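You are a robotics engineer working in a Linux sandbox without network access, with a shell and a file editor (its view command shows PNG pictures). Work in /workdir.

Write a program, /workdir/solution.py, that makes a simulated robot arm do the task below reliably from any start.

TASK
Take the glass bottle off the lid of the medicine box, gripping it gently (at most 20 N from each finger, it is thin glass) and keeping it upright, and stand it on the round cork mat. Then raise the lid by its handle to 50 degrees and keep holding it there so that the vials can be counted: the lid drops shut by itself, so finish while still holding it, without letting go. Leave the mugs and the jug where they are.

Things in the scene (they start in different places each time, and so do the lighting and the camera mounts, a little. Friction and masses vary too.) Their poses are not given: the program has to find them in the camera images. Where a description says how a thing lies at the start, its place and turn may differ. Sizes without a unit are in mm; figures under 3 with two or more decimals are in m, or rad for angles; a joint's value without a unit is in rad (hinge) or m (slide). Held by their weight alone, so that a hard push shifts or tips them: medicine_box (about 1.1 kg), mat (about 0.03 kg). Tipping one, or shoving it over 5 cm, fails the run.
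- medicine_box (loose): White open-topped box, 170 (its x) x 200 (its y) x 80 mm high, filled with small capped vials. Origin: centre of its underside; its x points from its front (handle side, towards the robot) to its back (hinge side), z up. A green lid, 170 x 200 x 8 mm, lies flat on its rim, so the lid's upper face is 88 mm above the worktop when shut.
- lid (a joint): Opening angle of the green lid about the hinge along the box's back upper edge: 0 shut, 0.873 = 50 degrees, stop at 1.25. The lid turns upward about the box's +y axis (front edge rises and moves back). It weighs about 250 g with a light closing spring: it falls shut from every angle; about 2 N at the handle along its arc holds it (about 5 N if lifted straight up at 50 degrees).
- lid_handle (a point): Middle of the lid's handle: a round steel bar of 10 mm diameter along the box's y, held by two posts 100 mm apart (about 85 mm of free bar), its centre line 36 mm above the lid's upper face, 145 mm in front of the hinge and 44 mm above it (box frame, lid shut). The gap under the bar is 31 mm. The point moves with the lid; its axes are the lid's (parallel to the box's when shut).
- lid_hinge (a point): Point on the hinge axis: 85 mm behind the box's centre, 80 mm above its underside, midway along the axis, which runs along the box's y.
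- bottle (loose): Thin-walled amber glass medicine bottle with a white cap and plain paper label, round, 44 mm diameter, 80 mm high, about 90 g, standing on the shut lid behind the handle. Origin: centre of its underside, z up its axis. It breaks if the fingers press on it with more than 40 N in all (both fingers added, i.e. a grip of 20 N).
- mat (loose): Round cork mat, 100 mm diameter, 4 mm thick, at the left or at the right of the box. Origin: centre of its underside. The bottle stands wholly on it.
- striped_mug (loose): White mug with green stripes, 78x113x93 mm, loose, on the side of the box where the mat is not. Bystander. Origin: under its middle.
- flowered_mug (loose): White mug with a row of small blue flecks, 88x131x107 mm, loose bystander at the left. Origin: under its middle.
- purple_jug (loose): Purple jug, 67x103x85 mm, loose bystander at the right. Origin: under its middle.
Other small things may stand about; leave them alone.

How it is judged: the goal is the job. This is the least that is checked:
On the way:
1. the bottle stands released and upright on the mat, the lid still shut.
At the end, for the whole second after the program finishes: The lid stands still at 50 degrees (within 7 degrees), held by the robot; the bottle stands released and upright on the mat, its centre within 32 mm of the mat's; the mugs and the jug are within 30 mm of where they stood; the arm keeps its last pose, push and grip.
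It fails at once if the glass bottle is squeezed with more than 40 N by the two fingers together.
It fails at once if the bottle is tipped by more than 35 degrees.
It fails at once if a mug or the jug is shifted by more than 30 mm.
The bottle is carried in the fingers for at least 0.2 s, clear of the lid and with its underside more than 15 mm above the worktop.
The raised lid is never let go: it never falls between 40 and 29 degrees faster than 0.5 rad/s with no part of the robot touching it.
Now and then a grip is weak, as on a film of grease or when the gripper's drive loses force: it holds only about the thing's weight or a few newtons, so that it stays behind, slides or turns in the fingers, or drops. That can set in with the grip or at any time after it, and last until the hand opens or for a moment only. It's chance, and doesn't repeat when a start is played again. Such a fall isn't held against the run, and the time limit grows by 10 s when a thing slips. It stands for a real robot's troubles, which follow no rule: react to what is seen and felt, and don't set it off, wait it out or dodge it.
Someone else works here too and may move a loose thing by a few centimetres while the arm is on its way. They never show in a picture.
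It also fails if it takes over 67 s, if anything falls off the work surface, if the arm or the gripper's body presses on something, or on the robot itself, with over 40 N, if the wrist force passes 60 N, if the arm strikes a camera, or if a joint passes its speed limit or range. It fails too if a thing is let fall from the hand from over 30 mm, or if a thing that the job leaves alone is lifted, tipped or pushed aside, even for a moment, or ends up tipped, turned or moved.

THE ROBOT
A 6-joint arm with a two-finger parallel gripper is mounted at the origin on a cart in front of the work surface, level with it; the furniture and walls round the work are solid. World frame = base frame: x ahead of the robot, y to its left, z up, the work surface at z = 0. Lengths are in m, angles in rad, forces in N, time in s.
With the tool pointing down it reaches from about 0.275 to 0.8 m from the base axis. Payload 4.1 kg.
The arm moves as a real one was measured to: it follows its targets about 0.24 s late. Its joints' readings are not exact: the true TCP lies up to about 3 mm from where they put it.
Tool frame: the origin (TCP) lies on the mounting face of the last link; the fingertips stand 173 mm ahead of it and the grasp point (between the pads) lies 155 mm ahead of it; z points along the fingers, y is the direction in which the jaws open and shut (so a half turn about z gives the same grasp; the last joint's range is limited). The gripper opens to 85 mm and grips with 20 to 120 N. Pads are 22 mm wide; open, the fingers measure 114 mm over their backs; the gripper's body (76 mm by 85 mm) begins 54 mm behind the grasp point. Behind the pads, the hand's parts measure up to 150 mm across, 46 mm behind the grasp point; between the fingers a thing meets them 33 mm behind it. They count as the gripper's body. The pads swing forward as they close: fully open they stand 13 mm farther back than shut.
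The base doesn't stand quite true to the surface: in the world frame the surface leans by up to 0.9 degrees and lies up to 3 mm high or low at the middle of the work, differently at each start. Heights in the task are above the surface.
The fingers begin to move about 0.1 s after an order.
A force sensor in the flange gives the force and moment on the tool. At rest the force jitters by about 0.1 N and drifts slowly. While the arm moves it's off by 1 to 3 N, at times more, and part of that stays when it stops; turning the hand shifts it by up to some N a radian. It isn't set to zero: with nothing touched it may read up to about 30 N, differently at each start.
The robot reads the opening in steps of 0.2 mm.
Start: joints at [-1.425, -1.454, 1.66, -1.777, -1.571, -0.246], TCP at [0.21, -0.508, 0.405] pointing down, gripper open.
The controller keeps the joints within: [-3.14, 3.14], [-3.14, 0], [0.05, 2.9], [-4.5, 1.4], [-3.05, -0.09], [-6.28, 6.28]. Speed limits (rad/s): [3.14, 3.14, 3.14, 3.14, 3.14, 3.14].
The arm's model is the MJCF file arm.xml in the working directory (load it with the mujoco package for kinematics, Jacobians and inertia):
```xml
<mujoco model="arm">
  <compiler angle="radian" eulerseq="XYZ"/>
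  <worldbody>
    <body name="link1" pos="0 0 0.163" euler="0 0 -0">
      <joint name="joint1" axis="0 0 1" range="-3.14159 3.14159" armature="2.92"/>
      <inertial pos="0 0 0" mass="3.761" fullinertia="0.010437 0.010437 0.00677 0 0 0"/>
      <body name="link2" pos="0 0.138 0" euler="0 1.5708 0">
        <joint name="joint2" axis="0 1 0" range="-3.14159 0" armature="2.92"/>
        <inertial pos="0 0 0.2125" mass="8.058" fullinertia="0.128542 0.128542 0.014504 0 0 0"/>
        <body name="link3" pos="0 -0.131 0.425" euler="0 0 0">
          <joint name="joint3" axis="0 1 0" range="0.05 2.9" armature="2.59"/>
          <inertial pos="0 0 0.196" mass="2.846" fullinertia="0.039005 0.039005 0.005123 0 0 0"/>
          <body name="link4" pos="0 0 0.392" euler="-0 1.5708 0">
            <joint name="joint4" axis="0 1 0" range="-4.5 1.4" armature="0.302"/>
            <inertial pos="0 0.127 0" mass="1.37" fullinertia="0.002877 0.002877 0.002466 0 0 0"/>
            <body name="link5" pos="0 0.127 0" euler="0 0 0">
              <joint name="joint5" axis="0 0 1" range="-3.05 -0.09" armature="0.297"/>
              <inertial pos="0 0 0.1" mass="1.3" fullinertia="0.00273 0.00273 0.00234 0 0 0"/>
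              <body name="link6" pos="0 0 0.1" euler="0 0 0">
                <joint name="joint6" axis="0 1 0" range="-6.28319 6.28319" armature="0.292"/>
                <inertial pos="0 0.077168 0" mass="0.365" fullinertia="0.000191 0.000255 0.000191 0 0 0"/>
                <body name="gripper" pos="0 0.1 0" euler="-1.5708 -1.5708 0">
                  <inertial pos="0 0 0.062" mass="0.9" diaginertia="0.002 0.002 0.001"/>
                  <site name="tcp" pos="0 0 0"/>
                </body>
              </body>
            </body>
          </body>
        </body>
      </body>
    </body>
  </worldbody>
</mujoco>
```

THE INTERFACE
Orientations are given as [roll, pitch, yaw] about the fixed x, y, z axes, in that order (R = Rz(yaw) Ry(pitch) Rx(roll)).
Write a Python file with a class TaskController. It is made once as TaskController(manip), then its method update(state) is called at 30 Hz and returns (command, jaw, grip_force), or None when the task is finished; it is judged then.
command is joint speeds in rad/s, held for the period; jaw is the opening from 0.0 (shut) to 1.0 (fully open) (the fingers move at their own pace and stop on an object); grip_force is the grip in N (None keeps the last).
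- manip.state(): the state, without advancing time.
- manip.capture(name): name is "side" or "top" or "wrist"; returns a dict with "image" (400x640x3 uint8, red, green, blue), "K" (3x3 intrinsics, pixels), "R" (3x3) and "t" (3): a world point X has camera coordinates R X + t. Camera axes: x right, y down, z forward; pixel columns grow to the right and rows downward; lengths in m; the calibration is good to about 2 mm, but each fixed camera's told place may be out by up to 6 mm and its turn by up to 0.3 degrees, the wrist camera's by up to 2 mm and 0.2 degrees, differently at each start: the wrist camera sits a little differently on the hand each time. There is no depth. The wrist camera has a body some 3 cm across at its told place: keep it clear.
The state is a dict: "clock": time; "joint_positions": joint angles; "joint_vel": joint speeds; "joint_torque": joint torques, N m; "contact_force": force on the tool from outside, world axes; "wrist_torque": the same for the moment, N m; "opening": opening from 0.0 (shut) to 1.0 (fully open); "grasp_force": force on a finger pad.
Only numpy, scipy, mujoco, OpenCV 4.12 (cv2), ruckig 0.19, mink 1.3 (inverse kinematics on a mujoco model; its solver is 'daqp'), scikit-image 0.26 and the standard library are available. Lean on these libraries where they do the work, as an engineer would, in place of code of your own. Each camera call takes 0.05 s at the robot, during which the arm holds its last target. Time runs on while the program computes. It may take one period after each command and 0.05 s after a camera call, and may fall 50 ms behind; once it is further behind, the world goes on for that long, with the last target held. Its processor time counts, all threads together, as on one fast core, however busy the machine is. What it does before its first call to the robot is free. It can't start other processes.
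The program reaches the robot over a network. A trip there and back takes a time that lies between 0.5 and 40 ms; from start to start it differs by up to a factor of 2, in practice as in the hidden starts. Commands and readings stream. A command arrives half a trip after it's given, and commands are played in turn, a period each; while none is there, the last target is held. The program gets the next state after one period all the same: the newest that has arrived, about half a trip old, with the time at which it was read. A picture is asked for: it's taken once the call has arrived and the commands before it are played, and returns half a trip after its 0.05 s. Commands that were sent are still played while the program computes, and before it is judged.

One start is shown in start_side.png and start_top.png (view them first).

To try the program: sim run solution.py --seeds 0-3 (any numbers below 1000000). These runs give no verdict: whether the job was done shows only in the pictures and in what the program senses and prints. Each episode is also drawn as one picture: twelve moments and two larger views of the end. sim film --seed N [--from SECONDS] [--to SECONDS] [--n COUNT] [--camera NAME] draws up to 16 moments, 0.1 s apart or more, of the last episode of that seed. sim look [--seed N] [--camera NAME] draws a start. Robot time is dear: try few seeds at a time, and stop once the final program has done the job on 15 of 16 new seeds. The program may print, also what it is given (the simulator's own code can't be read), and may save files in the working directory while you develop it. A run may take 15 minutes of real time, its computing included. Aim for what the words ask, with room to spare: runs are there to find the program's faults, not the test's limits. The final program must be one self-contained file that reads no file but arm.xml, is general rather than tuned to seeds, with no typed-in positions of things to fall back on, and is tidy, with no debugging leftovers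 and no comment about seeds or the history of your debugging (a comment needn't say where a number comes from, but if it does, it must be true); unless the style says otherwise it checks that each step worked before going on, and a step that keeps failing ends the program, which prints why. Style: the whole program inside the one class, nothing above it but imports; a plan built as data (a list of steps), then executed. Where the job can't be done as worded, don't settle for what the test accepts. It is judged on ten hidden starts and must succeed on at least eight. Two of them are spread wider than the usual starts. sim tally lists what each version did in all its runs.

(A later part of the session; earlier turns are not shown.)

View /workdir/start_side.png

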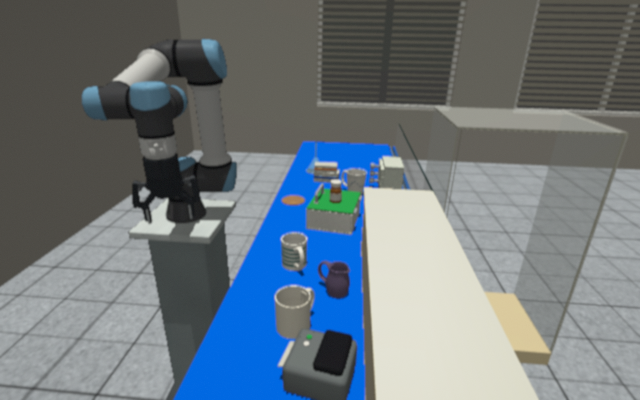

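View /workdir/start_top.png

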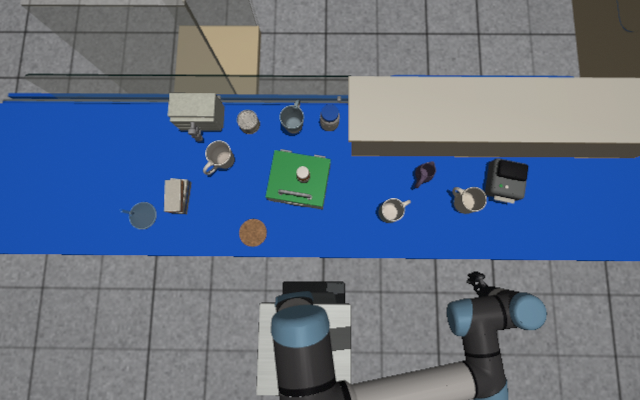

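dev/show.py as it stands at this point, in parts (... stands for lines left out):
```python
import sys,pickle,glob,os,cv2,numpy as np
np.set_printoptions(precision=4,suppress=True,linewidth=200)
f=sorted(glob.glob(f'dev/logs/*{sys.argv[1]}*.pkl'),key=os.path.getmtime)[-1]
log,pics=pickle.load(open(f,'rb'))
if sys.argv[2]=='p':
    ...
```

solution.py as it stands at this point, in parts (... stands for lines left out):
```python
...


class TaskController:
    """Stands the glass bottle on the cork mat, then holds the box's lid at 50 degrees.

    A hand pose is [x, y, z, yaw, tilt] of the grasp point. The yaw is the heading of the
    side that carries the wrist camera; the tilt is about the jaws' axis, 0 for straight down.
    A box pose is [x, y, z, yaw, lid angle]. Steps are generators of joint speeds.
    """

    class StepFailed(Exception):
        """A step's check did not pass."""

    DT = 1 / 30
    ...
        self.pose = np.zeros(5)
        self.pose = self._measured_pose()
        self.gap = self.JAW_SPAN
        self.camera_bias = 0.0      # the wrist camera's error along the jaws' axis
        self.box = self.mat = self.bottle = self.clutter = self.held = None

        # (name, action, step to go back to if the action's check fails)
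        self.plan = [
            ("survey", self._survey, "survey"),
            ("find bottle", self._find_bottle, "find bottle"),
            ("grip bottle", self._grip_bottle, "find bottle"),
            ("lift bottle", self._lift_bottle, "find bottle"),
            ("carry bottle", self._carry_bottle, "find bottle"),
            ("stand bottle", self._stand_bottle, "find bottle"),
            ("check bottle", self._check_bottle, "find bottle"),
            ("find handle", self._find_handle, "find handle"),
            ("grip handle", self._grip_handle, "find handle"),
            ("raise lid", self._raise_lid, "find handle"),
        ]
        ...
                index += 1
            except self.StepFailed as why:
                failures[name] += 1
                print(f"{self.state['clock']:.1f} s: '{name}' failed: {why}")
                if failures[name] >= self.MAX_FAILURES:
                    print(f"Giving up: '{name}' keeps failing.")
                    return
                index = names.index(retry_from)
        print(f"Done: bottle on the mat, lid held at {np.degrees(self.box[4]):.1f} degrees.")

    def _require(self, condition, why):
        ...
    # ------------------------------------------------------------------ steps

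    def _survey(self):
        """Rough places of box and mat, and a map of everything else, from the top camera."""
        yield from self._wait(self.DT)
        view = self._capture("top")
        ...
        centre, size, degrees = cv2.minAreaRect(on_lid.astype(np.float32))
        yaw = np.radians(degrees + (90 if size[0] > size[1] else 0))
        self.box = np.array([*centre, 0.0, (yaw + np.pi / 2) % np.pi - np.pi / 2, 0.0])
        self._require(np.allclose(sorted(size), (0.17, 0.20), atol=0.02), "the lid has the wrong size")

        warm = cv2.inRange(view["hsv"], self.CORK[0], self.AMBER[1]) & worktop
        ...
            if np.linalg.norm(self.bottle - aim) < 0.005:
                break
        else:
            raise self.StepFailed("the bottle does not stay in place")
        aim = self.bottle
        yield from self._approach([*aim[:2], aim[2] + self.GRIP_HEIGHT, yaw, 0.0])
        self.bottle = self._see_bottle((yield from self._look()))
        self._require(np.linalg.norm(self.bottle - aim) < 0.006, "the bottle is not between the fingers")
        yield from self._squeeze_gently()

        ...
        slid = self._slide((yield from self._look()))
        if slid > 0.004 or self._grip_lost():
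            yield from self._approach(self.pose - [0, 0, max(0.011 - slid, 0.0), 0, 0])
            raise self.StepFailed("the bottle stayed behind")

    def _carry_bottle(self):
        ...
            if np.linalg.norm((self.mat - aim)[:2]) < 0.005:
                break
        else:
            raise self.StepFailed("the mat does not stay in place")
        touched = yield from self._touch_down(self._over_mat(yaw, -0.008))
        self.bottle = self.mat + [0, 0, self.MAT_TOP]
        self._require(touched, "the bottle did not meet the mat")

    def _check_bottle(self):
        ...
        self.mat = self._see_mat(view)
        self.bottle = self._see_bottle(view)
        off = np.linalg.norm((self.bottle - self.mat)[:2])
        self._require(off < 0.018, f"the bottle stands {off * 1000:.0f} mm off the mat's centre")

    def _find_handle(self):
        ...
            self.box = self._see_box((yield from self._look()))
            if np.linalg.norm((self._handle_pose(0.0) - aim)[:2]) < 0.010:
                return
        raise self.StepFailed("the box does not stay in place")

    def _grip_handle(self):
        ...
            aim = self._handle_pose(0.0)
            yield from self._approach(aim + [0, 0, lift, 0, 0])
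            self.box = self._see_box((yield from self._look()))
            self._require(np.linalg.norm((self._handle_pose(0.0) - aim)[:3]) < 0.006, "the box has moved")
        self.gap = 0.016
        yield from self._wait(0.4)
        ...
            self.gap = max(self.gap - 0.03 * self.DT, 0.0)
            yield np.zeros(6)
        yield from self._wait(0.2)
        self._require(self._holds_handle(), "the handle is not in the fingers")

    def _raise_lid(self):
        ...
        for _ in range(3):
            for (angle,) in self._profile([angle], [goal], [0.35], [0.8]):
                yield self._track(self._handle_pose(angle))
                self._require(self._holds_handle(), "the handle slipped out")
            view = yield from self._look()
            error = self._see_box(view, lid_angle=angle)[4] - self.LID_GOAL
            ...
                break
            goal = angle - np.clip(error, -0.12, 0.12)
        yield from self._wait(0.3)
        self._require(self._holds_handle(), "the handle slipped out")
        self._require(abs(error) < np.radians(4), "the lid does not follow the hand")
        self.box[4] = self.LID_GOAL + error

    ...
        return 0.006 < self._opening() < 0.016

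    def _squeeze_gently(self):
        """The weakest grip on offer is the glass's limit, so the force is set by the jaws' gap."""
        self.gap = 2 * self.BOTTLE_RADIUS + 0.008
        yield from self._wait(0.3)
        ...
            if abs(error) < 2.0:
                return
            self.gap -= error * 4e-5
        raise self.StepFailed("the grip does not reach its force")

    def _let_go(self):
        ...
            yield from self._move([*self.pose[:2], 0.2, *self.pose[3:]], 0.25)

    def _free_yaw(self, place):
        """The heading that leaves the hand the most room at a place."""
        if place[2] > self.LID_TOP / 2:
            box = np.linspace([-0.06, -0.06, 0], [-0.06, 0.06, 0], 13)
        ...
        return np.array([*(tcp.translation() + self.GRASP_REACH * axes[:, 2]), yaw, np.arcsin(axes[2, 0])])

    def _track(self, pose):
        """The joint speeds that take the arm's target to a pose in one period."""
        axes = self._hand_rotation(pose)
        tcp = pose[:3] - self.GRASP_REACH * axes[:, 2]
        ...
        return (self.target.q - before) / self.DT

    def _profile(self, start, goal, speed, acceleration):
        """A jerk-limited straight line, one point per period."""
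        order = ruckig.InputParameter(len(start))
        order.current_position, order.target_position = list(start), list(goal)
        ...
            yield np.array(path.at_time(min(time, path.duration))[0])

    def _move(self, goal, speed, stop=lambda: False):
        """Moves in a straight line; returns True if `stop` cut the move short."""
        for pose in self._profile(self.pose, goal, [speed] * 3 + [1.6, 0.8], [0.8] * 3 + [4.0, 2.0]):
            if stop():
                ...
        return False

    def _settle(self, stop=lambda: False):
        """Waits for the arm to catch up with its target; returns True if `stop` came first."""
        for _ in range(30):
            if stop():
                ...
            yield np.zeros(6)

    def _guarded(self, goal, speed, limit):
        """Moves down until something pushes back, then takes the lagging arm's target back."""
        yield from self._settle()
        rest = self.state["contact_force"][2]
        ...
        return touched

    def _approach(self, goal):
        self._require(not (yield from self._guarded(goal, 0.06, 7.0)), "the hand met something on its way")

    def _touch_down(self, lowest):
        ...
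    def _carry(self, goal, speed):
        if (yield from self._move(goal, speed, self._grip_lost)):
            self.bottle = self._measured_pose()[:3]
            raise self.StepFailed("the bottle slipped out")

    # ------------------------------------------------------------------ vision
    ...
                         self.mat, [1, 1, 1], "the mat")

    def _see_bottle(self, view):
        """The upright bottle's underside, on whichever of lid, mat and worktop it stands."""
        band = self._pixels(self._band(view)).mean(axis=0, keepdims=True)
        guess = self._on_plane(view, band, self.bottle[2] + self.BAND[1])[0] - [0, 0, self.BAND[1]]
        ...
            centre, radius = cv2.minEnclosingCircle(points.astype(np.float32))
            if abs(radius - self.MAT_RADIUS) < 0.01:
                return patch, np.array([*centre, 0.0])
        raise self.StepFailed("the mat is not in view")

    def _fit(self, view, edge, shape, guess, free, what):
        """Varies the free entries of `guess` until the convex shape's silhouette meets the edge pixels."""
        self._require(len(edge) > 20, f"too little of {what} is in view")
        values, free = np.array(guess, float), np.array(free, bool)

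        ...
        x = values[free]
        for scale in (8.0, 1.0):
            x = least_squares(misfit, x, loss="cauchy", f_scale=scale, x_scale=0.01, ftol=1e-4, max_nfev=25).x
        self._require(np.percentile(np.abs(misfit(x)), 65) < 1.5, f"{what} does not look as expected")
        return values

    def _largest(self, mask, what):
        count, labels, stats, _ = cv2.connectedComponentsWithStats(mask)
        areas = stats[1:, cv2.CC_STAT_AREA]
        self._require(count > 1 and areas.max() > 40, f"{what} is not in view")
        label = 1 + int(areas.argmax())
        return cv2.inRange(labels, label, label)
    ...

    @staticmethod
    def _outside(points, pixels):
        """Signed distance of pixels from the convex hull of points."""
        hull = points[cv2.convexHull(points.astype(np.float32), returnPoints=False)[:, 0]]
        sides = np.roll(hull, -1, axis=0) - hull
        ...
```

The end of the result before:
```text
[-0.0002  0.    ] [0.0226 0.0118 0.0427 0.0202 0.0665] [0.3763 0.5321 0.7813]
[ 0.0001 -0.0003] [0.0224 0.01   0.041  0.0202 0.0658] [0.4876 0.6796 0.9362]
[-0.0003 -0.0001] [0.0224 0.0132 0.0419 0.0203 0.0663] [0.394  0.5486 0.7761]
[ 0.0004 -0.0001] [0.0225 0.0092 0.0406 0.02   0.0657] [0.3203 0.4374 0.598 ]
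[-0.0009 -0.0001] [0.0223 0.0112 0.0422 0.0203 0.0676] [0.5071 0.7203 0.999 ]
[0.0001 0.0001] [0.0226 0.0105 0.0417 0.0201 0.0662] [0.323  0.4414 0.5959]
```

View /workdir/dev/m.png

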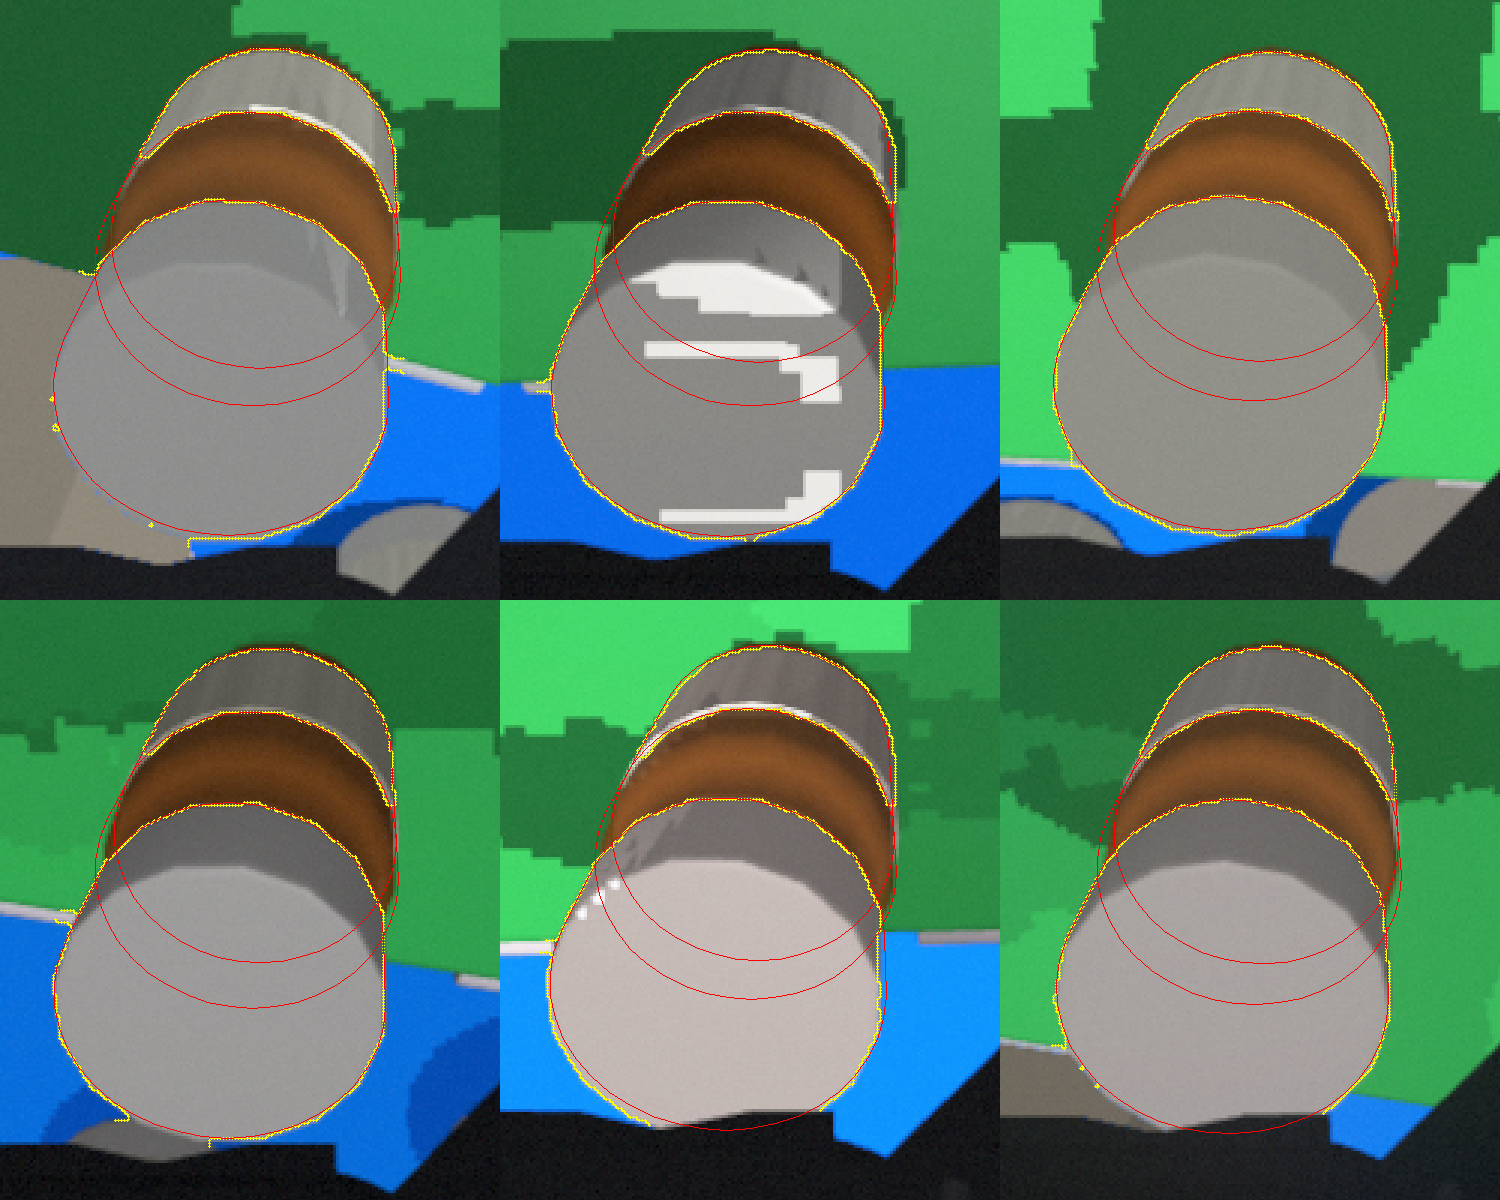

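```bash
cd /workdir; cat > solution.py <<'E'
import cv2
import mink
import mujoco
import numpy as np
import ruckig
from scipy.optimize import least_squares
from scipy.spatial import cKDTree
from scipy.spatial.transform import Rotation


class TaskController:
    """Stands the glass bottle on the cork mat, then holds the box's lid at 50 degrees.

    A hand pose is [x, y, z, yaw, roll] of the grasp point. The yaw is the heading of the side
    that carries the wrist camera; the roll is about that heading, 0 for straight down.
    A box pose is [x, y, z, yaw, lid angle]. Steps are generators of joint speeds.
    """

    class StepFailed(Exception):
        """A step's check did not pass."""

    DT = 1 / 30
    MAX_FAILURES = 4

    # Hand
    GRASP_REACH = 0.155
    JAW_SPAN = 0.085
    MIN_GRIP = 20.0
    GLASS_GRIP = 12.0
    HAND_HALF_WIDTH = 0.075
    HOME_YAW = -np.pi               # wrist camera on the robot's side, away from the furniture
    SAFE_HEIGHT = 0.215
    HANDLE_ROLL = np.radians(30)    # the hand leans towards the box's front by this much, lid shut

    # Things
    LID_TOP = 0.088
    HINGE = np.array([0.085, 0.0, 0.080])
    HANDLE = np.array([-0.145, 0.0, 0.044])     # from the hinge, lid shut
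    LID_GOAL = np.radians(50)
    MAT_RADIUS, MAT_TOP = 0.050, 0.004
    BOTTLE_WIDTH, BOTTLE_HEIGHT = 0.044, 0.080
    LABEL = (0.0224, 0.0110, 0.0417)            # radius, lower and upper height
    GLASS = (0.0224, 0.0417, 0.0520)
    CAP = (0.0202, 0.0663, 0.0800)
    GRIP_HEIGHT = 0.054                         # grasp point above the bottle's underside

    # HSV ranges, the hue turned so that red does not wrap round
    HUE_SHIFT = 20
    COLOURS = {
        "green": ((65, 80, 25), (105, 255, 255)),
        "blue": ((115, 110, 30), (145, 255, 255)),
        "brown": ((10, 76, 25), (45, 255, 255)),
        "pale": ((0, 0, 45), (180, 75, 255)),
        "dark": ((0, 0, 0), (180, 255, 40)),
    }

    def __init__(self, manip):
        self.manip = manip
        self.state = manip.state()
        model = mujoco.MjModel.from_xml_path("arm.xml")
        self.target = mink.Configuration(model, np.array(self.state["joint_positions"]))
        self.actual = mink.Configuration(model)
        self.tcp_task = mink.FrameTask("tcp", "site", position_cost=1.0, orientation_cost=0.3)
        self.pose = np.zeros(5)
        self.pose = self._measured_pose()
        self.gap = self.JAW_SPAN
        self.camera_bias = 0.0      # the wrist camera's error along the jaws' axis
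        self.held = None            # the bottle's underside from the grasp point, while in the hand
        self.box = self.mat = self.bottle = self.clutter = None

        # (name, action, step to go back to if the action's check fails)
        self.plan = [
            ("survey", self._survey, "survey"),
            ("find bottle", self._find_bottle, "find bottle"),
            ("grip bottle", self._grip_bottle, "find bottle"),
            ("lift bottle", self._lift_bottle, "find bottle"),
            ("carry bottle", self._carry_bottle, "find bottle"),
            ("stand bottle", self._stand_bottle, "find bottle"),
            ("check bottle", self._check_bottle, "find bottle"),
            ("find handle", self._find_handle, "find handle"),
            ("grip handle", self._grip_handle, "find handle"),
            ("raise lid", self._raise_lid, "find handle"),
        ]
        self.runner = self._execute()

    def update(self, state):
        self.state = state
        speeds = next(self.runner, None)
        if speeds is None:
            return None
        return speeds, self.gap / self.JAW_SPAN, self.MIN_GRIP

    def _execute(self):
        names = [name for name, _, _ in self.plan]
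        failures = dict.fromkeys(names, 0)
        index = 0
        while index < len(self.plan):
            name, action, retry_from = self.plan[index]
            try:
                yield from action()
                index += 1
            except self.StepFailed as why:
                failures[name] += 1
                print(f"{self.state['clock']:.1f} s: '{name}' failed: {why}")
                if failures[name] >= self.MAX_FAILURES:
                    print(f"Giving up: '{name}' keeps failing.")
                    return
                # With the bottle still in the hand, going back further would drop it.
                index = names.index(retry_from if self.held is None else "carry bottle")
        print(f"Done: bottle on the mat, lid held at {np.degrees(self.box[4]):.1f} degrees.")

    def _require(self, condition, why):
        if not condition:
            raise self.StepFailed(why)

    # ------------------------------------------------------------------ steps

    def _survey(self):
        """Rough places of box and mat, and a map of everything else, from the top camera."""
        yield from self._wait(self.DT)
        view = self._capture("top")
        worktop = self._filled_hull(self._largest(view["blue"], "the worktop"))
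        lid = self._largest(view["green"] & worktop, "the lid")
        on_lid = self._on_plane(view, self._pixels(lid), self.LID_TOP)[:, :2]
        centre, size, degrees = cv2.minAreaRect(on_lid.astype(np.float32))
        self._require(np.allclose(sorted(size), (0.17, 0.20), atol=0.025), "the lid has the wrong size")
        yaw = np.radians(degrees + (90 if size[0] > size[1] else 0))
        self.box = np.array([*centre, 0.0, (yaw + np.pi / 2) % np.pi - np.pi / 2, 0.0])
        self.bottle = self._box_point(self.box, [0.03, 0.0, self.LID_TOP])

        mat, self.mat = self._mat_patch(view, view["brown"] & worktop)
        known = cv2.dilate(mat | self._filled_hull(lid), np.ones((5, 5)))
        others = cv2.morphologyEx(worktop & ~view["blue"] & ~known, cv2.MORPH_OPEN, np.ones((5, 5)))
        self.clutter = self._on_plane(view, self._pixels(others), self.LID_TOP)[:, :2]

    def _find_bottle(self):
        """Looks where the bottle should be, then round about."""
        yield from self._withdraw()
        last = self.bottle[:2]
        for place in (last, last - [0.06, 0.0], self.mat[:2], self.box[:2]):
            yield from self._move([*place, self.SAFE_HEIGHT + 0.02, self.HOME_YAW, 0.0], 0.35)
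            try:
                self.bottle = self._see_bottle((yield from self._look()), place, 0.16)
                return
            except self.StepFailed:
                continue
        raise self.StepFailed("no upright bottle is in view")

    def _grip_bottle(self):
        yaw = self._free_yaw(self.bottle)
        yield from self._move([*self.bottle[:2], self.pose[2], yaw, 0.0], 0.25)
        for _ in range(4):
            aim = self.bottle
            yield from self._move([*aim[:2], aim[2] + self.BOTTLE_HEIGHT + 0.025, yaw, 0.0], 0.2)
            self.bottle = self._see_bottle((yield from self._look()), aim, 0.06)
            if np.linalg.norm(self.bottle - aim) < 0.006:
                break
        else:
            raise self.StepFailed("the bottle does not stay in place")
        aim = self.bottle
        yield from self._approach([*aim[:2], aim[2] + self.GRIP_HEIGHT, yaw, 0.0])
        self.bottle = self._see_bottle((yield from self._look()), aim, 0.04)
        self._require(np.linalg.norm(self.bottle - aim) < 0.006, "the bottle is not between the fingers")
        yield from self._squeeze_gently()

        # The pads have centred the bottle: what is still seen sideways is the camera's own error.
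        view = yield from self._look()
        seen = self._match_bottle(view, self._grid(self.bottle, 0.01, self.bottle[2]), [1, 1, 0])
        held = self._hand_rotation(self.pose).T @ (seen - self._measured_pose()[:3])
        self.camera_bias = np.clip(self.camera_bias + held[1], -0.004, 0.004)
        self.held = held * [1, 0, 1]

    def _lift_bottle(self):
        """A short lift shows whether the grip holds while the bottle can't fall far."""
        start, depth = self.pose, self.held[2]
        yield from self._carry(start + [0, 0, 0.012, 0, 0], 0.08)
        self._see_held((yield from self._look()))
        slide = self.held[2] - depth
        if slide > 0.004:
            self.held = None
            yield from self._touch_down(start + [0, 0, min(slide, 0.012), 0, 0])
            raise self.StepFailed("the bottle stayed behind")

    def _carry_bottle(self):
        over_handle = self.box[2] + self.HINGE[2] + self.HANDLE[2] + 0.025
        height = over_handle + self.held[2]
        yield from self._carry([*self.pose[:2], height, *self.pose[3:]], 0.15)
        yield from self._carry([*self.mat[:2], height, self._free_yaw(self.mat), 0.0], 0.22)
        view = yield from self._look()
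        self._see_held(view)
        self.mat = self._see_mat(view)

    def _stand_bottle(self):
        yaw = self._free_yaw(self.mat)
        yield from self._carry([*self._over_mat(yaw, 0.0)[:2], self.pose[2], yaw, 0.0], 0.15)
        for _ in range(4):
            aim = self.mat
            yield from self._carry(self._over_mat(yaw, 0.012), 0.15)
            view = yield from self._look()
            self._see_held(view)
            self.mat = self._see_mat(view)
            if np.linalg.norm((self.mat - aim)[:2]) < 0.005:
                break
        else:
            raise self.StepFailed("the mat does not stay in place")
        touched = yield from self._touch_down(self._over_mat(yaw, -0.012))
        self._require(touched or self._grip_lost(), "the bottle did not meet the mat")
        self.bottle, self.held = self.mat + [0, 0, self.MAT_TOP], None
        yield from self._let_go()

    def _check_bottle(self):
        yield from self._move(self.pose + [0, 0, 0.075, 0, 0], 0.15)
        view = yield from self._look()
        self.mat = self._see_mat(view)
        self.bottle = self._see_bottle(view, self.bottle, 0.06)
        off = np.linalg.norm((self.bottle - self.mat)[:2])
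        self._require(off < 0.02, f"the bottle stands {off * 1000:.0f} mm off the mat's centre")

    def _find_handle(self):
        yield from self._lower_lid()
        yield from self._withdraw()
        self.gap = 0.045
        for _ in range(4):
            aim = self._handle_pose(0.0)
            yield from self._move(self._handle_pose(0.0, 0.10), 0.3)
            self.box = self._see_box((yield from self._look()))
            if np.linalg.norm((self._handle_pose(0.0) - aim)[:2]) < 0.012:
                return
        raise self.StepFailed("the box does not stay in place")

    def _grip_handle(self):
        for standoff in (0.035, 0.0):
            aim = self._handle_pose(0.0)
            yield from self._approach(self._handle_pose(0.0, standoff))
            seen = self._see_box((yield from self._look()))
            self.box = seen if standoff else np.array([*seen[:2], *self.box[2:]])
            self._require(np.linalg.norm((self._handle_pose(0.0) - aim)[:3]) < 0.006, "the box has moved")
        self.gap = 0.016
        yield from self._wait(0.3)
        while self.gap > 0.0:
            self.gap = max(self.gap - 0.03 * self.DT, 0.0)
            yield np.zeros(6)
        yield from self._wait(0.2)
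        self._require(self._holds_handle(), "the handle is not in the fingers")

    def _raise_lid(self):
        goal = self.LID_GOAL
        for _ in range(3):
            self._require((yield from self._swing_lid(goal)), "the handle slipped out")
            angle = self._see_box((yield from self._look()), lid_open=True)[4]
            error = angle - self.LID_GOAL
            if abs(error) < np.radians(2):
                break
            goal -= np.clip(error, -0.1, 0.1)
        yield from self._wait(0.3)
        self._require(self._holds_handle(), "the handle slipped out")
        self._require(abs(error) < np.radians(4), "the lid does not follow the hand")
        self.box[4] = angle

    # ------------------------------------------------------------------ hand

    def _grip_lost(self):
        return self.state["grasp_force"] < 0.4

    def _holds_handle(self):
        return self.gap == 0.0 and 0.006 < self.state["opening"] * self.JAW_SPAN < 0.016

    def _squeeze_gently(self):
        """The weakest grip on offer is the glass's limit, so the force is set by the jaws' gap."""
        self.gap = self.BOTTLE_WIDTH + 0.008
        yield from self._wait(0.25)
        while self.gap > self.BOTTLE_WIDTH + 0.0005:
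            self.gap -= 0.02 * self.DT
            yield np.zeros(6)
        while self.state["grasp_force"] < 1.5:
            self._require(self.gap > self.BOTTLE_WIDTH - 0.003, "the fingers feel no bottle")
            self.gap -= 0.0015 * self.DT
            yield np.zeros(6)
        tightest = self.gap - 0.0006
        for _ in range(5):
            yield from self._wait(0.23)
            error = self.GLASS_GRIP - self.state["grasp_force"]
            if abs(error) < 1.5:
                return
            self.gap = max(self.gap - error * 5e-5, tightest)
        raise self.StepFailed("the grip does not reach its force")

    def _let_go(self):
        if self.gap < self.JAW_SPAN:
            self.gap = self.JAW_SPAN
            yield from self._wait(0.45)

    def _withdraw(self):
        """Opens the hand and backs it away, clear of everything on the worktop."""
        yield from self._let_go()
        if self.pose[2] < self.SAFE_HEIGHT:
            fingers = self._hand_rotation(self.pose)[:, 2]
            place = self.pose[:3] + fingers * (self.SAFE_HEIGHT - self.pose[2]) / fingers[2]
            yield from self._move([*place, *self.pose[3:]], 0.25)

    def _free_yaw(self, place):
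        """The heading that leaves the hand the most room at a place."""
        if place[2] > self.LID_TOP / 2:
            box = np.linspace([0, -0.06, 0], [0, 0.06, 0], 13) + self.HINGE + self.HANDLE
        else:
            box = np.mgrid[-0.085:0.085:18j, -0.1:0.1:21j, 0:1].reshape(3, -1).T
        obstacles = cKDTree(np.vstack([self.clutter, self._box_point(self.box, box)[:, :2]]))
        across = np.linspace(-self.HAND_HALF_WIDTH, self.HAND_HALF_WIDTH, 11)[:, None]

        def merit(yaw):
            room = obstacles.query(place[:2] + across * [-np.sin(yaw), np.cos(yaw)])[0].min()
            return min(room, 0.045) - 0.005 * abs(yaw - self.HOME_YAW)

        return max(self.HOME_YAW + np.radians(np.arange(-90, 91, 10)), key=merit)

    def _over_mat(self, yaw, clearance):
        pose = np.array([*self.mat[:2], self.mat[2] + self.MAT_TOP + clearance, yaw, 0.0])
        pose[:3] -= self._hand_rotation(pose) @ self.held
        return pose

    def _handle_pose(self, angle, standoff=0.0):
        """The hand turns with the lid: a bar twisting in the pads would drag the box along."""
        handle = self.HINGE + Rotation.from_euler("y", angle).apply(self.HANDLE)
        pose = np.array([*self._box_point(self.box, handle), self.box[3] - np.pi / 2, self.HANDLE_ROLL - angle])
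        pose[:3] -= standoff * self._hand_rotation(pose)[:, 2]
        return pose

    def _swing_lid(self, goal):
        """Takes the handle along its arc; returns whether it is still in the fingers."""
        for (angle,) in self._profile([self.HANDLE_ROLL - self.pose[4]], [goal], [0.35], [0.8]):
            if not self._holds_handle():
                return False
            yield self._track(self._handle_pose(angle))
        return True

    def _lower_lid(self):
        if self._holds_handle():
            yield from self._swing_lid(0.0)
            yield from self._settle()

    # ------------------------------------------------------------------ motion

    @staticmethod
    def _hand_rotation(pose):
        return Rotation.from_euler("ZX", [pose[3], np.pi + pose[4]]).as_matrix()

    def _measured_pose(self):
        self.actual.update(np.array(self.state["joint_positions"]))
        tcp = self.actual.get_transform_frame_to_world("tcp", "site")
        axes = tcp.rotation().as_matrix()
        place = tcp.translation() + self.GRASP_REACH * axes[:, 2]
        return np.array([*place, np.arctan2(axes[1, 0], axes[0, 0]), -np.arcsin(axes[2, 1])])

    def _track(self, pose):
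        """The joint speeds that take the arm's target to a pose in one period."""
        axes = self._hand_rotation(pose)
        tcp = pose[:3] - self.GRASP_REACH * axes[:, 2]
        self.tcp_task.set_target(mink.SE3.from_rotation_and_translation(mink.SO3.from_matrix(axes), tcp))
        before = self.target.q
        for _ in range(2):
            step = mink.solve_ik(self.target, [self.tcp_task], self.DT, "daqp", damping=1e-6)
            self.target.integrate_inplace(step, self.DT)
        self.pose = np.array(pose)
        return (self.target.q - before) / self.DT

    def _profile(self, start, goal, speed, acceleration):
        """A jerk-limited straight line, one point per period."""
        order = ruckig.InputParameter(len(start))
        order.current_position, order.target_position = list(start), list(goal)
        order.max_velocity, order.max_acceleration = speed, acceleration
        order.max_jerk = [8 * a for a in acceleration]
        order.synchronization = ruckig.Synchronization.Phase
        path = ruckig.Trajectory(len(start))
        ruckig.Ruckig(len(start)).calculate(order, path)
        for time in np.arange(self.DT, path.duration + self.DT, self.DT):
            yield np.array(path.at_time(min(time, path.duration))[0])

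    def _move(self, goal, speed, stop=lambda: False):
        """Moves in a straight line; returns True if `stop` cut the move short."""
        for pose in self._profile(self.pose, goal, [speed] * 3 + [1.2, 0.6], [0.8] * 3 + [4.0, 2.0]):
            if stop():
                return True
            yield self._track(pose)
        return False

    def _settle(self, stop=lambda: False):
        """Waits for the arm to catch up with its target; returns True if `stop` came first."""
        for _ in range(30):
            if stop():
                return True
            if np.abs(self.target.q - self.state["joint_positions"]).max() < 0.001:
                break
            yield np.zeros(6)
        return False

    def _wait(self, seconds):
        for _ in range(round(seconds / self.DT)):
            yield np.zeros(6)

    def _guarded(self, goal, speed, limit):
        """Moves down until something pushes back, then takes the lagging arm's target back."""
        yield from self._settle()
        rest = self.state["contact_force"][2]

        def pushed():
            return self.state["contact_force"][2] - rest > limit

        touched = (yield from self._move(goal, speed, pushed)) or (yield from self._settle(pushed))
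        if touched:
            for pose in np.linspace(self.pose, [*self._measured_pose()[:3], *self.pose[3:]], 3)[1:]:
                yield self._track(pose)
        return touched

    def _approach(self, goal):
        self._require(not (yield from self._guarded(goal, 0.06, 7.0)), "the hand met something on its way")

    def _touch_down(self, lowest):
        touched = yield from self._guarded(lowest, 0.007, 2.5)
        yield from self._wait(0.3)
        return touched

    def _carry(self, goal, speed):
        if (yield from self._move(goal, speed, self._grip_lost)):
            yield from self._wait(0.2)
            self._see_held((yield from self._look()))
            yield from self._move(goal, speed)

    # ------------------------------------------------------------------ vision

    def _capture(self, name):
        view = dict(self.manip.capture(name))
        hsv = cv2.cvtColor(view["image"], cv2.COLOR_RGB2HSV)
        hsv[..., 0] = (hsv[..., 0] + self.HUE_SHIFT) % 180
        view.update({colour: cv2.inRange(hsv, *limits) for colour, limits in self.COLOURS.items()})
        if name == "wrist":
            view["t"] = view["t"] + view["R"] @ self._hand_rotation(self.pose)[:, 1] * self.camera_bias
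        return view

    def _look(self):
        yield from self._settle()
        return self._capture("wrist")

    def _see_box(self, view, lid_open=False):
        """The box's pose with its lid shut, or with the lid's angle fitted in place of its height."""
        edge = self._outline(self._largest(view["green"], "the lid"))
        slab = np.vstack([np.mgrid[-0.170:0.0:2j, -0.100:0.100:2j, 0.002:0.006:2j].reshape(3, -1).T,
                          np.mgrid[-0.168:-0.002:2j, -0.098:0.098:2j, 0.0:0.008:2j].reshape(3, -1).T])

        def shape(box):
            return [self._box_point(box, self.HINGE + Rotation.from_euler("y", box[4]).apply(slab))]

        guess = [*self.box[:4], self.HANDLE_ROLL - self.pose[4] if lid_open else 0.0]
        return self._fit(view, edge, shape, guess, [1, 1, not lid_open, 1, lid_open], (8.0, 1.0), "the lid")

    def _see_mat(self, view):
        def shape(mat):
            return [self._cylinder(mat, self.MAT_RADIUS, 0.0, self.MAT_TOP)]

        near = self._project(view, self._cylinder(self.mat, self.MAT_RADIUS + 0.055, 0.0, 0.0))
        region = cv2.fillConvexPoly(np.zeros_like(view["brown"]), cv2.convexHull(near.astype(np.int32)), 255)
        edge = self._outline(self._largest(view["brown"] & region, "the mat"), view["blue"])
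        rough = self._fit(view, edge, shape, self.mat, [1, 1, 0], (20.0, 4.0), "the mat", tolerance=5.0)
        return self._fit(view, edge, shape, rough, [1, 1, 1], (1.0,), "the mat")

    def _see_bottle(self, view, near, radius):
        """The upright bottle's underside, on whichever of lid, mat and worktop it stands."""
        places = self._grid(near, radius, self.mat[2])
        places[np.linalg.norm((places - self.mat)[:, :2], axis=1) < self.MAT_RADIUS, 2] += self.MAT_TOP
        places[self._over_lid(places, 0.0), 2] = self.box[2] + self.LID_TOP
        bottle = self._match_bottle(view, places, [1, 1, 0])
        return bottle

    def _over_lid(self, places, margin):
        local = Rotation.from_euler("z", -self.box[3]).apply(places - self.box[:3])
        return (np.abs(local[:, :2]) < np.array([0.085, 0.1]) + margin).all(axis=1)

    def _see_held(self, view):
        """Notes how far the bottle has slid in the fingers, or that it is gone."""
        pose = self._measured_pose()
        self.bottle = pose[:3] + self._hand_rotation(pose) @ self.held
        if self._grip_lost():
            self.held = None
            raise self.StepFailed("the bottle slipped out")
        depths = np.arange(-0.008, 0.04, 0.002)[:, None]
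        self.held[2] += self.bottle[2] - self._match_bottle(view, self.bottle - depths * [0, 0, 1], [0, 0, 1])[2]

    def _match_bottle(self, view, places, free):
        """Picks the place where label, glass and cap show their colours, then fits their edges."""
        towards = (-view["R"].T @ view["t"] - places)[:, :2]
        facing = np.arctan2(towards[:, 1], towards[:, 0])[:, None]

        def share(colour, radius, heights, spread):
            turn, height = (grid.ravel() for grid in np.meshgrid(np.linspace(-spread, spread, 7), heights))
            ring = np.broadcast_arrays(radius * np.cos(facing + turn), radius * np.sin(facing + turn), height)
            u, v = self._project(view, places[:, None] + np.stack(ring, axis=-1)).round().astype(int).T
            return (np.pad(view[colour], 1)[np.clip(v + 1, 0, 401), np.clip(u + 1, 0, 641)] > 0).mean(axis=0)

        likely = share("brown", self.GLASS[0], [0.049], 0.6) > 0.6
        self._require(likely.any(), "the bottle is not in view")
        places, facing = places[likely], facing[likely]
        score = (share("brown", self.GLASS[0], [0.045, 0.052], 1.0) * share("brown", self.CAP[0], [0.062], 0.8)
                 * share("pale", self.LABEL[0], [0.018, 0.037], 0.8) * share("pale", self.CAP[0] - 0.002, [0.076], 2.7))
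        self._require(score.max() > 0.45, "the bottle is not in view")
        best = places[score.argmax()]
        guess = places[(score > 0.9 * score.max()) & (np.linalg.norm(places - best, axis=1) < 0.01)].mean(axis=0)

        def shape(base):
            return [self._cylinder(base, *part) for part in (self.LABEL, self.GLASS, self.CAP)]

        pale = cv2.morphologyEx(view["pale"], cv2.MORPH_OPEN, np.ones((3, 3)))
        edge = self._boundary(pale, ~cv2.dilate(view["dark"], np.ones((3, 3))))
        low, high = np.percentile(self._project(view, np.vstack(shape(guess))), [0, 100], axis=0)
        edge = edge[((edge > low - 5) & (edge < high + 5)).all(axis=1)]
        edge = edge[np.abs(self._misfit(view, shape(guess), edge)) < 5]
        return self._fit(view, edge, shape, guess, free, (1.0,), "the bottle", tolerance=2.0)

    def _mat_patch(self, view, mask):
        """The largest patch of a mask that is as wide as the mat, and its place."""
        count, labels, stats, _ = cv2.connectedComponentsWithStats(mask)
        for label in sorted(range(1, count), key=lambda i: -stats[i, cv2.CC_STAT_AREA])[:10]:
            patch = cv2.inRange(labels, label, label)
            points = self._on_plane(view, self._pixels(patch), self.MAT_TOP)[:, :2].astype(np.float32)
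            centre, radius = cv2.minEnclosingCircle(points)
            if abs(radius - self.MAT_RADIUS) < 0.01 and cv2.contourArea(cv2.convexHull(points)) > 2 * radius ** 2:
                return patch, np.array([*centre, 0.0])
        raise self.StepFailed("the mat is not in view")

    def _fit(self, view, edge, shape, guess, free, scales, what, tolerance=1.5):
        """Varies the free entries of `guess` until the shape's silhouettes meet the edge points."""
        self._require(len(edge) > 30, f"too little of {what} is in view")
        values, free = np.array(guess, float), np.array(free, bool)
        edge = edge[::1 + len(edge) // 300]

        def misfit(x):
            values[free] = x
            return self._misfit(view, shape(values), edge)

        x = values[free]
        for scale in scales:
            x = least_squares(misfit, x, loss="cauchy", f_scale=scale, x_scale=0.01, ftol=1e-4, max_nfev=25).x
        self._require(np.percentile(np.abs(misfit(x)), 60) < tolerance, f"{what} does not look as expected")
        return values

    def _misfit(self, view, parts, edge):
        """Each edge point's signed distance from the nearest silhouette of some convex parts."""
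        distances = np.array([self._outside(self._project(view, part), edge) for part in parts])
        return distances[np.abs(distances).argmin(axis=0), np.arange(len(edge))]

    def _largest(self, mask, what):
        count, labels, stats, _ = cv2.connectedComponentsWithStats(mask)
        areas = stats[1:, cv2.CC_STAT_AREA]
        self._require(count > 1 and areas.max() > 200, f"{what} is not in view")
        label = 1 + int(areas.argmax())
        return cv2.inRange(labels, label, label)

    def _outline(self, mask, background=None):
        """A convex patch's edge points, without those at dents or off its background."""
        allowed = np.full_like(mask, 255) if background is None else cv2.dilate(background, np.ones((5, 5)))
        edge = self._boundary(mask, allowed)
        return edge[self._outside(cv2.convexHull(cv2.findNonZero(mask))[:, 0], edge) > -1.0]

    def _boundary(self, mask, allowed):
        """The points midway between a mask's pixels and their neighbours outside it."""
        across = self._pixels((mask[:, 1:] ^ mask[:, :-1]) & allowed[:, 1:]) + [0.5, 0.0]
        down = self._pixels((mask[1:] ^ mask[:-1]) & allowed[1:]) + [0.0, 0.5]
        return np.vstack([across, down])

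    @staticmethod
    def _outside(points, pixels):
        """Signed distance of pixels from the convex hull of points."""
        hull = points[cv2.convexHull(points.astype(np.float32), returnPoints=False)[:, 0]]
        sides = np.roll(hull, -1, axis=0) - hull
        normals = sides[:, ::-1] * [1, -1] / np.linalg.norm(sides, axis=1, keepdims=True)
        return (pixels @ normals.T - (normals * hull).sum(axis=1)).max(axis=1)

    @staticmethod
    def _filled_hull(mask):
        return cv2.fillConvexPoly(np.zeros_like(mask), cv2.convexHull(cv2.findNonZero(mask)), 255)

    @staticmethod
    def _pixels(mask):
        return np.argwhere(mask)[:, ::-1]

    @staticmethod
    def _project(view, points):
        rays = (points @ view["R"].T + view["t"]) @ view["K"].T
        return rays[..., :2] / rays[..., 2:]

    @staticmethod
    def _on_plane(view, pixels, height):
        eye = -view["R"].T @ view["t"]
        rays = np.c_[pixels, np.ones(len(pixels))] @ np.linalg.inv(view["K"]).T @ view["R"]
        return eye + rays * (height - eye[2]) / rays[:, 2:]

    @staticmethod
    def _grid(centre, radius, height):
        return np.mgrid[-radius:radius:0.002, -radius:radius:0.002, 0:1].reshape(3, -1).T + [*centre[:2], height]

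    @staticmethod
    def _cylinder(base, radius, bottom, top):
        turn = np.linspace(0, 2 * np.pi, 40, endpoint=False)
        rim = base + radius * np.c_[np.cos(turn), np.sin(turn), 0 * turn]
        return np.vstack([rim + [0, 0, bottom], rim + [0, 0, top]])

    @staticmethod
    def _box_point(box, points):
        return box[:3] + Rotation.from_euler("z", box[3]).apply(points)
E
cat > dev/off.py <<'E'
import pickle,glob,cv2,numpy as np,sys,time,os
sys.path.insert(0,'.')
from solution import TaskController as T
np.set_printoptions(precision=4,suppress=True,linewidth=200)
class M:
    def capture(s,n): return {k:s.p[k] for k in('image','K','R','t')}
for f in sorted(glob.glob('dev/logs/*'),key=os.path.getmtime):
    log,pics=pickle.load(open(f,'rb'));s=T.__new__(T);s.manip=M();s.camera_bias=0;s.manip.p=pics[0];list(s._survey());print(f,s.box,s.mat)
    for p in pics[1:]:
        if p['name']!='wrist': continue
        s.manip.p=p;s.pose=p['pose'].copy();v=s._capture('wrist');out=[]
        def t(n,fn):
            t0=time.process_time()
            try: r=fn()
            except T.StepFailed as e: r=None;out.append('!! '+str(e))
            out.append(f'{n} {r} {1e3*(time.process_time()-t0):.0f}ms');return r
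        tag=p['tag']
        if tag in('find bottle','grip bottle','find handle','grip handle'):
            b=t('box',lambda:s._see_box(v))
            if b is not None: s.box=b
        if tag=='raise lid': s.pose[4]=s.HANDLE_ROLL-.87;t('box',lambda:s._see_box(v,True))
        if tag in('carry bottle','stand bottle','check bottle'):
            b=t('mat',lambda:s._see_mat(v))
            if b is not None: s.mat=b
        if tag in('find bottle','grip bottle','check bottle'): t('bottle',lambda:s._see_bottle(v,s.pose,.16 if tag[0]=='f' else .06))
        if tag in('lift bottle','carry bottle','stand bottle'): t('held',lambda:s._match_bottle(v,s.pose[:3]-[0,0,.054]-np.arange(-.008,.04,.002)[:,None]*[0,0,1],[0,0,1])-s.pose[:3])
        print('  ',tag,*out)
E
OMP_NUM_THREADS=1 python dev/off.py
```

```text
dev/logs/9604_21651.pkl [ 0.5632 -0.1214  0.     -0.3226  0.    ] [ 0.4384 -0.3224  0.    ]
   find bottle box [ 0.5645 -0.1217  0.0026 -0.304   0.    ] 18ms bottle [ 0.6113 -0.1153  0.0906] 43ms
   grip bottle box [ 0.5645 -0.1218  0.0032 -0.305   0.    ] 15ms bottle [ 0.6114 -0.1157  0.0912] 16ms
   grip bottle box [ 0.5644 -0.1218  0.0036 -0.3049  0.    ] 24ms bottle [ 0.6111 -0.1156  0.0916] 20ms
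   grip bottle box [ 0.5643 -0.1219  0.0035 -0.3043  0.    ] 21ms bottle [ 0.6113 -0.1166  0.0915] 13ms
   lift bottle held [ 0.      0.     -0.0547] 10ms
   carry bottle mat [ 0.4423 -0.3246 -0.0045] 13ms held [ 0.      0.     -0.0535] 10ms
   stand bottle mat [ 0.4416 -0.3241 -0.0004] 14ms held [ 0.      0.     -0.0535] 9ms
   check bottle mat [ 0.4418 -0.3243 -0.0023] 13ms bottle [ 0.4424 -0.3249  0.0017] 19ms
   find handle box [ 0.5632 -0.1175  0.0042 -0.3053  0.    ] 18ms
   grip handle box [ 0.563  -0.1175  0.0048 -0.3063  0.    ] 19ms
   grip handle box [ 0.5631 -0.1177  0.005  -0.3057  0.    ] 21ms
   raise lid box [ 0.5715 -0.1202  0.005  -0.3051  0.808 ] 18ms
dev/logs/9546_21688.pkl [0.4934 0.1825 0.     0.556  0.    ] [ 0.3658 -0.2658  0.    ]
   find bottle box [0.5023 0.1735 0.0005 0.5722 0.    ] 16ms bottle [0.5629 0.1675 0.0885] 34ms
   grip bottle box [0.5016 0.1729 0.0004 0.5727 0.    ] 17ms bottle [0.5624 0.1671 0.0884] 13ms
   find bottle box [ 0.5016  0.1729 -0.0001  0.5726  0.    ] 13ms bottle [0.5625 0.1669 0.0879] 33ms
   find bottle box [ 0.5016  0.1729 -0.0001  0.5722  0.    ] 15ms bottle [0.5626 0.1669 0.0879] 36ms
   find bottle box [ 0.5016  0.1729 -0.0001  0.5726  0.    ] 15ms bottle [0.5626 0.1669 0.0879] 36ms
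   find bottle box [ 0.5016  0.1729 -0.0001  0.5724  0.    ] 16ms bottle [0.5626 0.1669 0.0879] 38ms
dev/logs/9577_21702.pkl [ 0.5635 -0.0633  0.     -0.3966  0.    ] [0.5197 0.2911 0.    ]
   find bottle box [ 0.5743 -0.0658  0.0009 -0.3769  0.    ] 19ms bottle [ 0.567  -0.0886  0.0889] 30ms
   grip bottle box [ 0.5738 -0.0657  0.0018 -0.3769  0.    ] 17ms bottle [ 0.5664 -0.0884  0.0898] 14ms
   grip bottle box [ 0.5737 -0.0657  0.0019 -0.3767  0.    ] 19ms bottle [ 0.5662 -0.0887  0.0899] 17ms
   grip bottle box [ 0.5736 -0.0657  0.0016 -0.3773  0.    ] 17ms bottle [ 0.5659 -0.0904  0.0896] 14ms
   lift bottle held [ 0.      0.     -0.0558] 8ms
   carry bottle mat [ 0.5293  0.2943 -0.0053] 15ms held [ 0.      0.     -0.0549] 9ms
   find bottle box [ 0.5874 -0.0843 -0.0205 -0.3794  0.    ] 16ms bottle [ 0.5216  0.2897 -0.0013] 38ms
   find bottle box [ 0.5869 -0.0831 -0.0192 -0.3793  0.    ] 14ms bottle [ 0.5216  0.2897 -0.0013] 35ms
   find bottle box [ 0.5873 -0.0842 -0.0204 -0.3795  0.    ] 13ms bottle [ 0.5216  0.2897 -0.0013] 39ms
   find bottle box [ 0.5868 -0.0831 -0.0192 -0.3794  0.    ] 13ms bottle [ 0.5216  0.2897 -0.0013] 36ms
dev/logs/9662_21715.pkl [0.4948 0.0636 0.     0.0375 0.    ] [0.5363 0.3406 0.    ]
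   find bottle box [0.4953 0.0627 0.0004 0.0477 0.    ] 16ms bottle [0.526  0.0461 0.0884] 38ms
   grip bottle box [0.4952 0.0626 0.0007 0.0485 0.    ] 18ms bottle [0.5256 0.0462 0.0887] 14ms
   grip bottle box [0.4953 0.0629 0.0013 0.0478 0.    ] 19ms bottle [0.5253 0.0461 0.0893] 16ms
   grip bottle box [0.4954 0.0632 0.0018 0.0474 0.    ] 21ms bottle [0.5251 0.0449 0.0898] 15ms
   lift bottle held [ 0.      0.     -0.0543] 11ms
   carry bottle mat [ 0.5514  0.3264 -0.0012] 15ms held [ 0.      0.     -0.0539] 12ms
   stand bottle mat [0.5515 0.3276 0.0018] 17ms held [ 0.      0.     -0.0536] 9ms
   check bottle mat [0.5516 0.3276 0.0002] 13ms bottle [0.5521 0.3257 0.0042] 21ms
   find handle box [0.4921 0.0667 0.0012 0.0464 0.    ] 17ms
   grip handle box [0.4924 0.0668 0.0017 0.0446 0.    ] 20ms
   grip handle box [0.4924 0.0667 0.0021 0.0472 0.    ] 25ms
   raise lid box [0.5018 0.0673 0.0021 0.0463 0.8023] 22ms
dev/logs/9564_21716.pkl [ 0.6061  0.0117  0.     -0.0701  0.    ] [ 0.5395 -0.2656  0.    ]
   find bottle box [ 0.6111  0.016   0.0005 -0.0649  0.    ] 20ms !! the bottle is not in view bottle None 27ms
   grip bottle box [ 0.611   0.0168  0.002  -0.0661  0.    ] 18ms bottle [0.615  0.0174 0.09  ] 19ms
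   grip bottle box [ 0.6109  0.0166  0.0014 -0.0656  0.    ] 22ms bottle [0.6151 0.0171 0.0894] 19ms
   grip bottle box [ 0.6108  0.0162  0.0005 -0.0649  0.    ] 20ms bottle [0.6152 0.0156 0.0885] 18ms
   lift bottle held [ 0.      0.     -0.0552] 10ms
   carry bottle mat [ 0.5313 -0.2411 -0.0068] 20ms held [ 0.     0.    -0.056] 8ms
   stand bottle mat [ 0.5318 -0.24   -0.0039] 17ms held [ 0.      0.     -0.0545] 11ms
   check bottle mat [ 0.5319 -0.24   -0.0051] 14ms bottle [ 0.532  -0.2408 -0.0011] 20ms
   find handle box [ 0.6113  0.0192  0.0005 -0.0643  0.    ] 17ms
   grip handle box [ 0.6104  0.0191  0.0024 -0.0659  0.    ] 19ms
   grip handle box [ 0.6099  0.0194  0.0033 -0.064   0.    ] 22ms
   raise lid box [ 0.6232  0.0184  0.0033 -0.0643  0.7731] 21ms
   raise lid box [ 0.6261  0.0182  0.0033 -0.0638  0.8195] 20ms
dev/logs/9570_21720.pkl [ 0.5238 -0.0006  0.      0.0221  0.    ] [0.3889 0.235  0.    ]
   find bottle box [ 0.5283 -0.0008 -0.0014  0.0366  0.    ] 22ms bottle [0.5668 0.0136 0.0866] 50ms
   grip bottle box [ 0.5285 -0.0005 -0.0004  0.0358  0.    ] 19ms bottle [0.5667 0.0135 0.0876] 14ms
   grip bottle box [ 0.5292 -0.001  -0.0008  0.033   0.    ] 20ms bottle [0.5669 0.0132 0.0872] 15ms
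   grip bottle box [ 0.5293 -0.001  -0.0009  0.0331  0.    ] 19ms bottle [0.5669 0.0124 0.0871] 17ms
   lift bottle held [ 0.      0.     -0.0564] 10ms
   carry bottle mat [ 0.3919  0.2371 -0.0028] 14ms held [ 0.      0.     -0.0553] 10ms
   stand bottle mat [0.3917 0.237  0.    ] 14ms held [ 0.      0.     -0.0556] 10ms
   check bottle mat [ 0.3917  0.2371 -0.001 ] 12ms bottle [0.3918 0.2368 0.003 ] 17ms
   find bottle !! the lid does not look as expected box None 18ms bottle [0.3915 0.2369 0.003 ] 34ms
   find bottle !! the lid does not look as expected box None 18ms bottle [0.3916 0.2369 0.003 ] 35ms
   find bottle !! the lid does not look as expected box None 17ms bottle [0.3917 0.2369 0.003 ] 33ms
   find bottle !! the lid does not look as expected box None 17ms bottle [0.3917 0.2369 0.003 ] 36ms
dev/logs/9277_21747.pkl [ 0.5663 -0.0028  0.     -0.1925  0.    ] [ 0.4628 -0.2297  0.    ]
   find bottle box [ 0.5698 -0.0016  0.0035 -0.1835  0.    ] 17ms bottle [ 0.605  -0.0165  0.0915] 30ms
   grip bottle box [ 0.5696 -0.0018  0.0039 -0.1832  0.    ] 15ms bottle [ 0.6047 -0.0166  0.0919] 12ms
   grip bottle box [ 0.5696 -0.0018  0.0044 -0.1829  0.    ] 18ms bottle [ 0.6044 -0.0166  0.0924] 14ms
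   grip bottle box [ 0.5696 -0.0018  0.0044 -0.1826  0.    ] 18ms bottle [ 0.6043 -0.0175  0.0924] 16ms
   lift bottle held [ 0.      0.     -0.0543] 9ms
   carry bottle mat [ 0.4663 -0.228  -0.0004] 12ms held [-0.      0.     -0.0538] 9ms
   stand bottle mat [ 0.4658 -0.2279  0.0027] 15ms held [ 0.      0.     -0.0536] 9ms
   check bottle mat [ 0.466  -0.228   0.0011] 13ms bottle [ 0.4673 -0.2281  0.0051] 16ms
   find handle box [ 0.5689  0.0018  0.0049 -0.1845  0.    ] 19ms
   grip handle box [ 0.5688  0.0016  0.0053 -0.1836  0.    ] 23ms
   grip handle box [ 0.5691  0.0014  0.0052 -0.1842  0.    ] 23ms
   raise lid box [ 0.576   0.0003  0.0052 -0.1846  0.8222] 18ms
   raise lid box [ 0.5775  0.      0.0052 -0.1844  0.8596] 20ms
```

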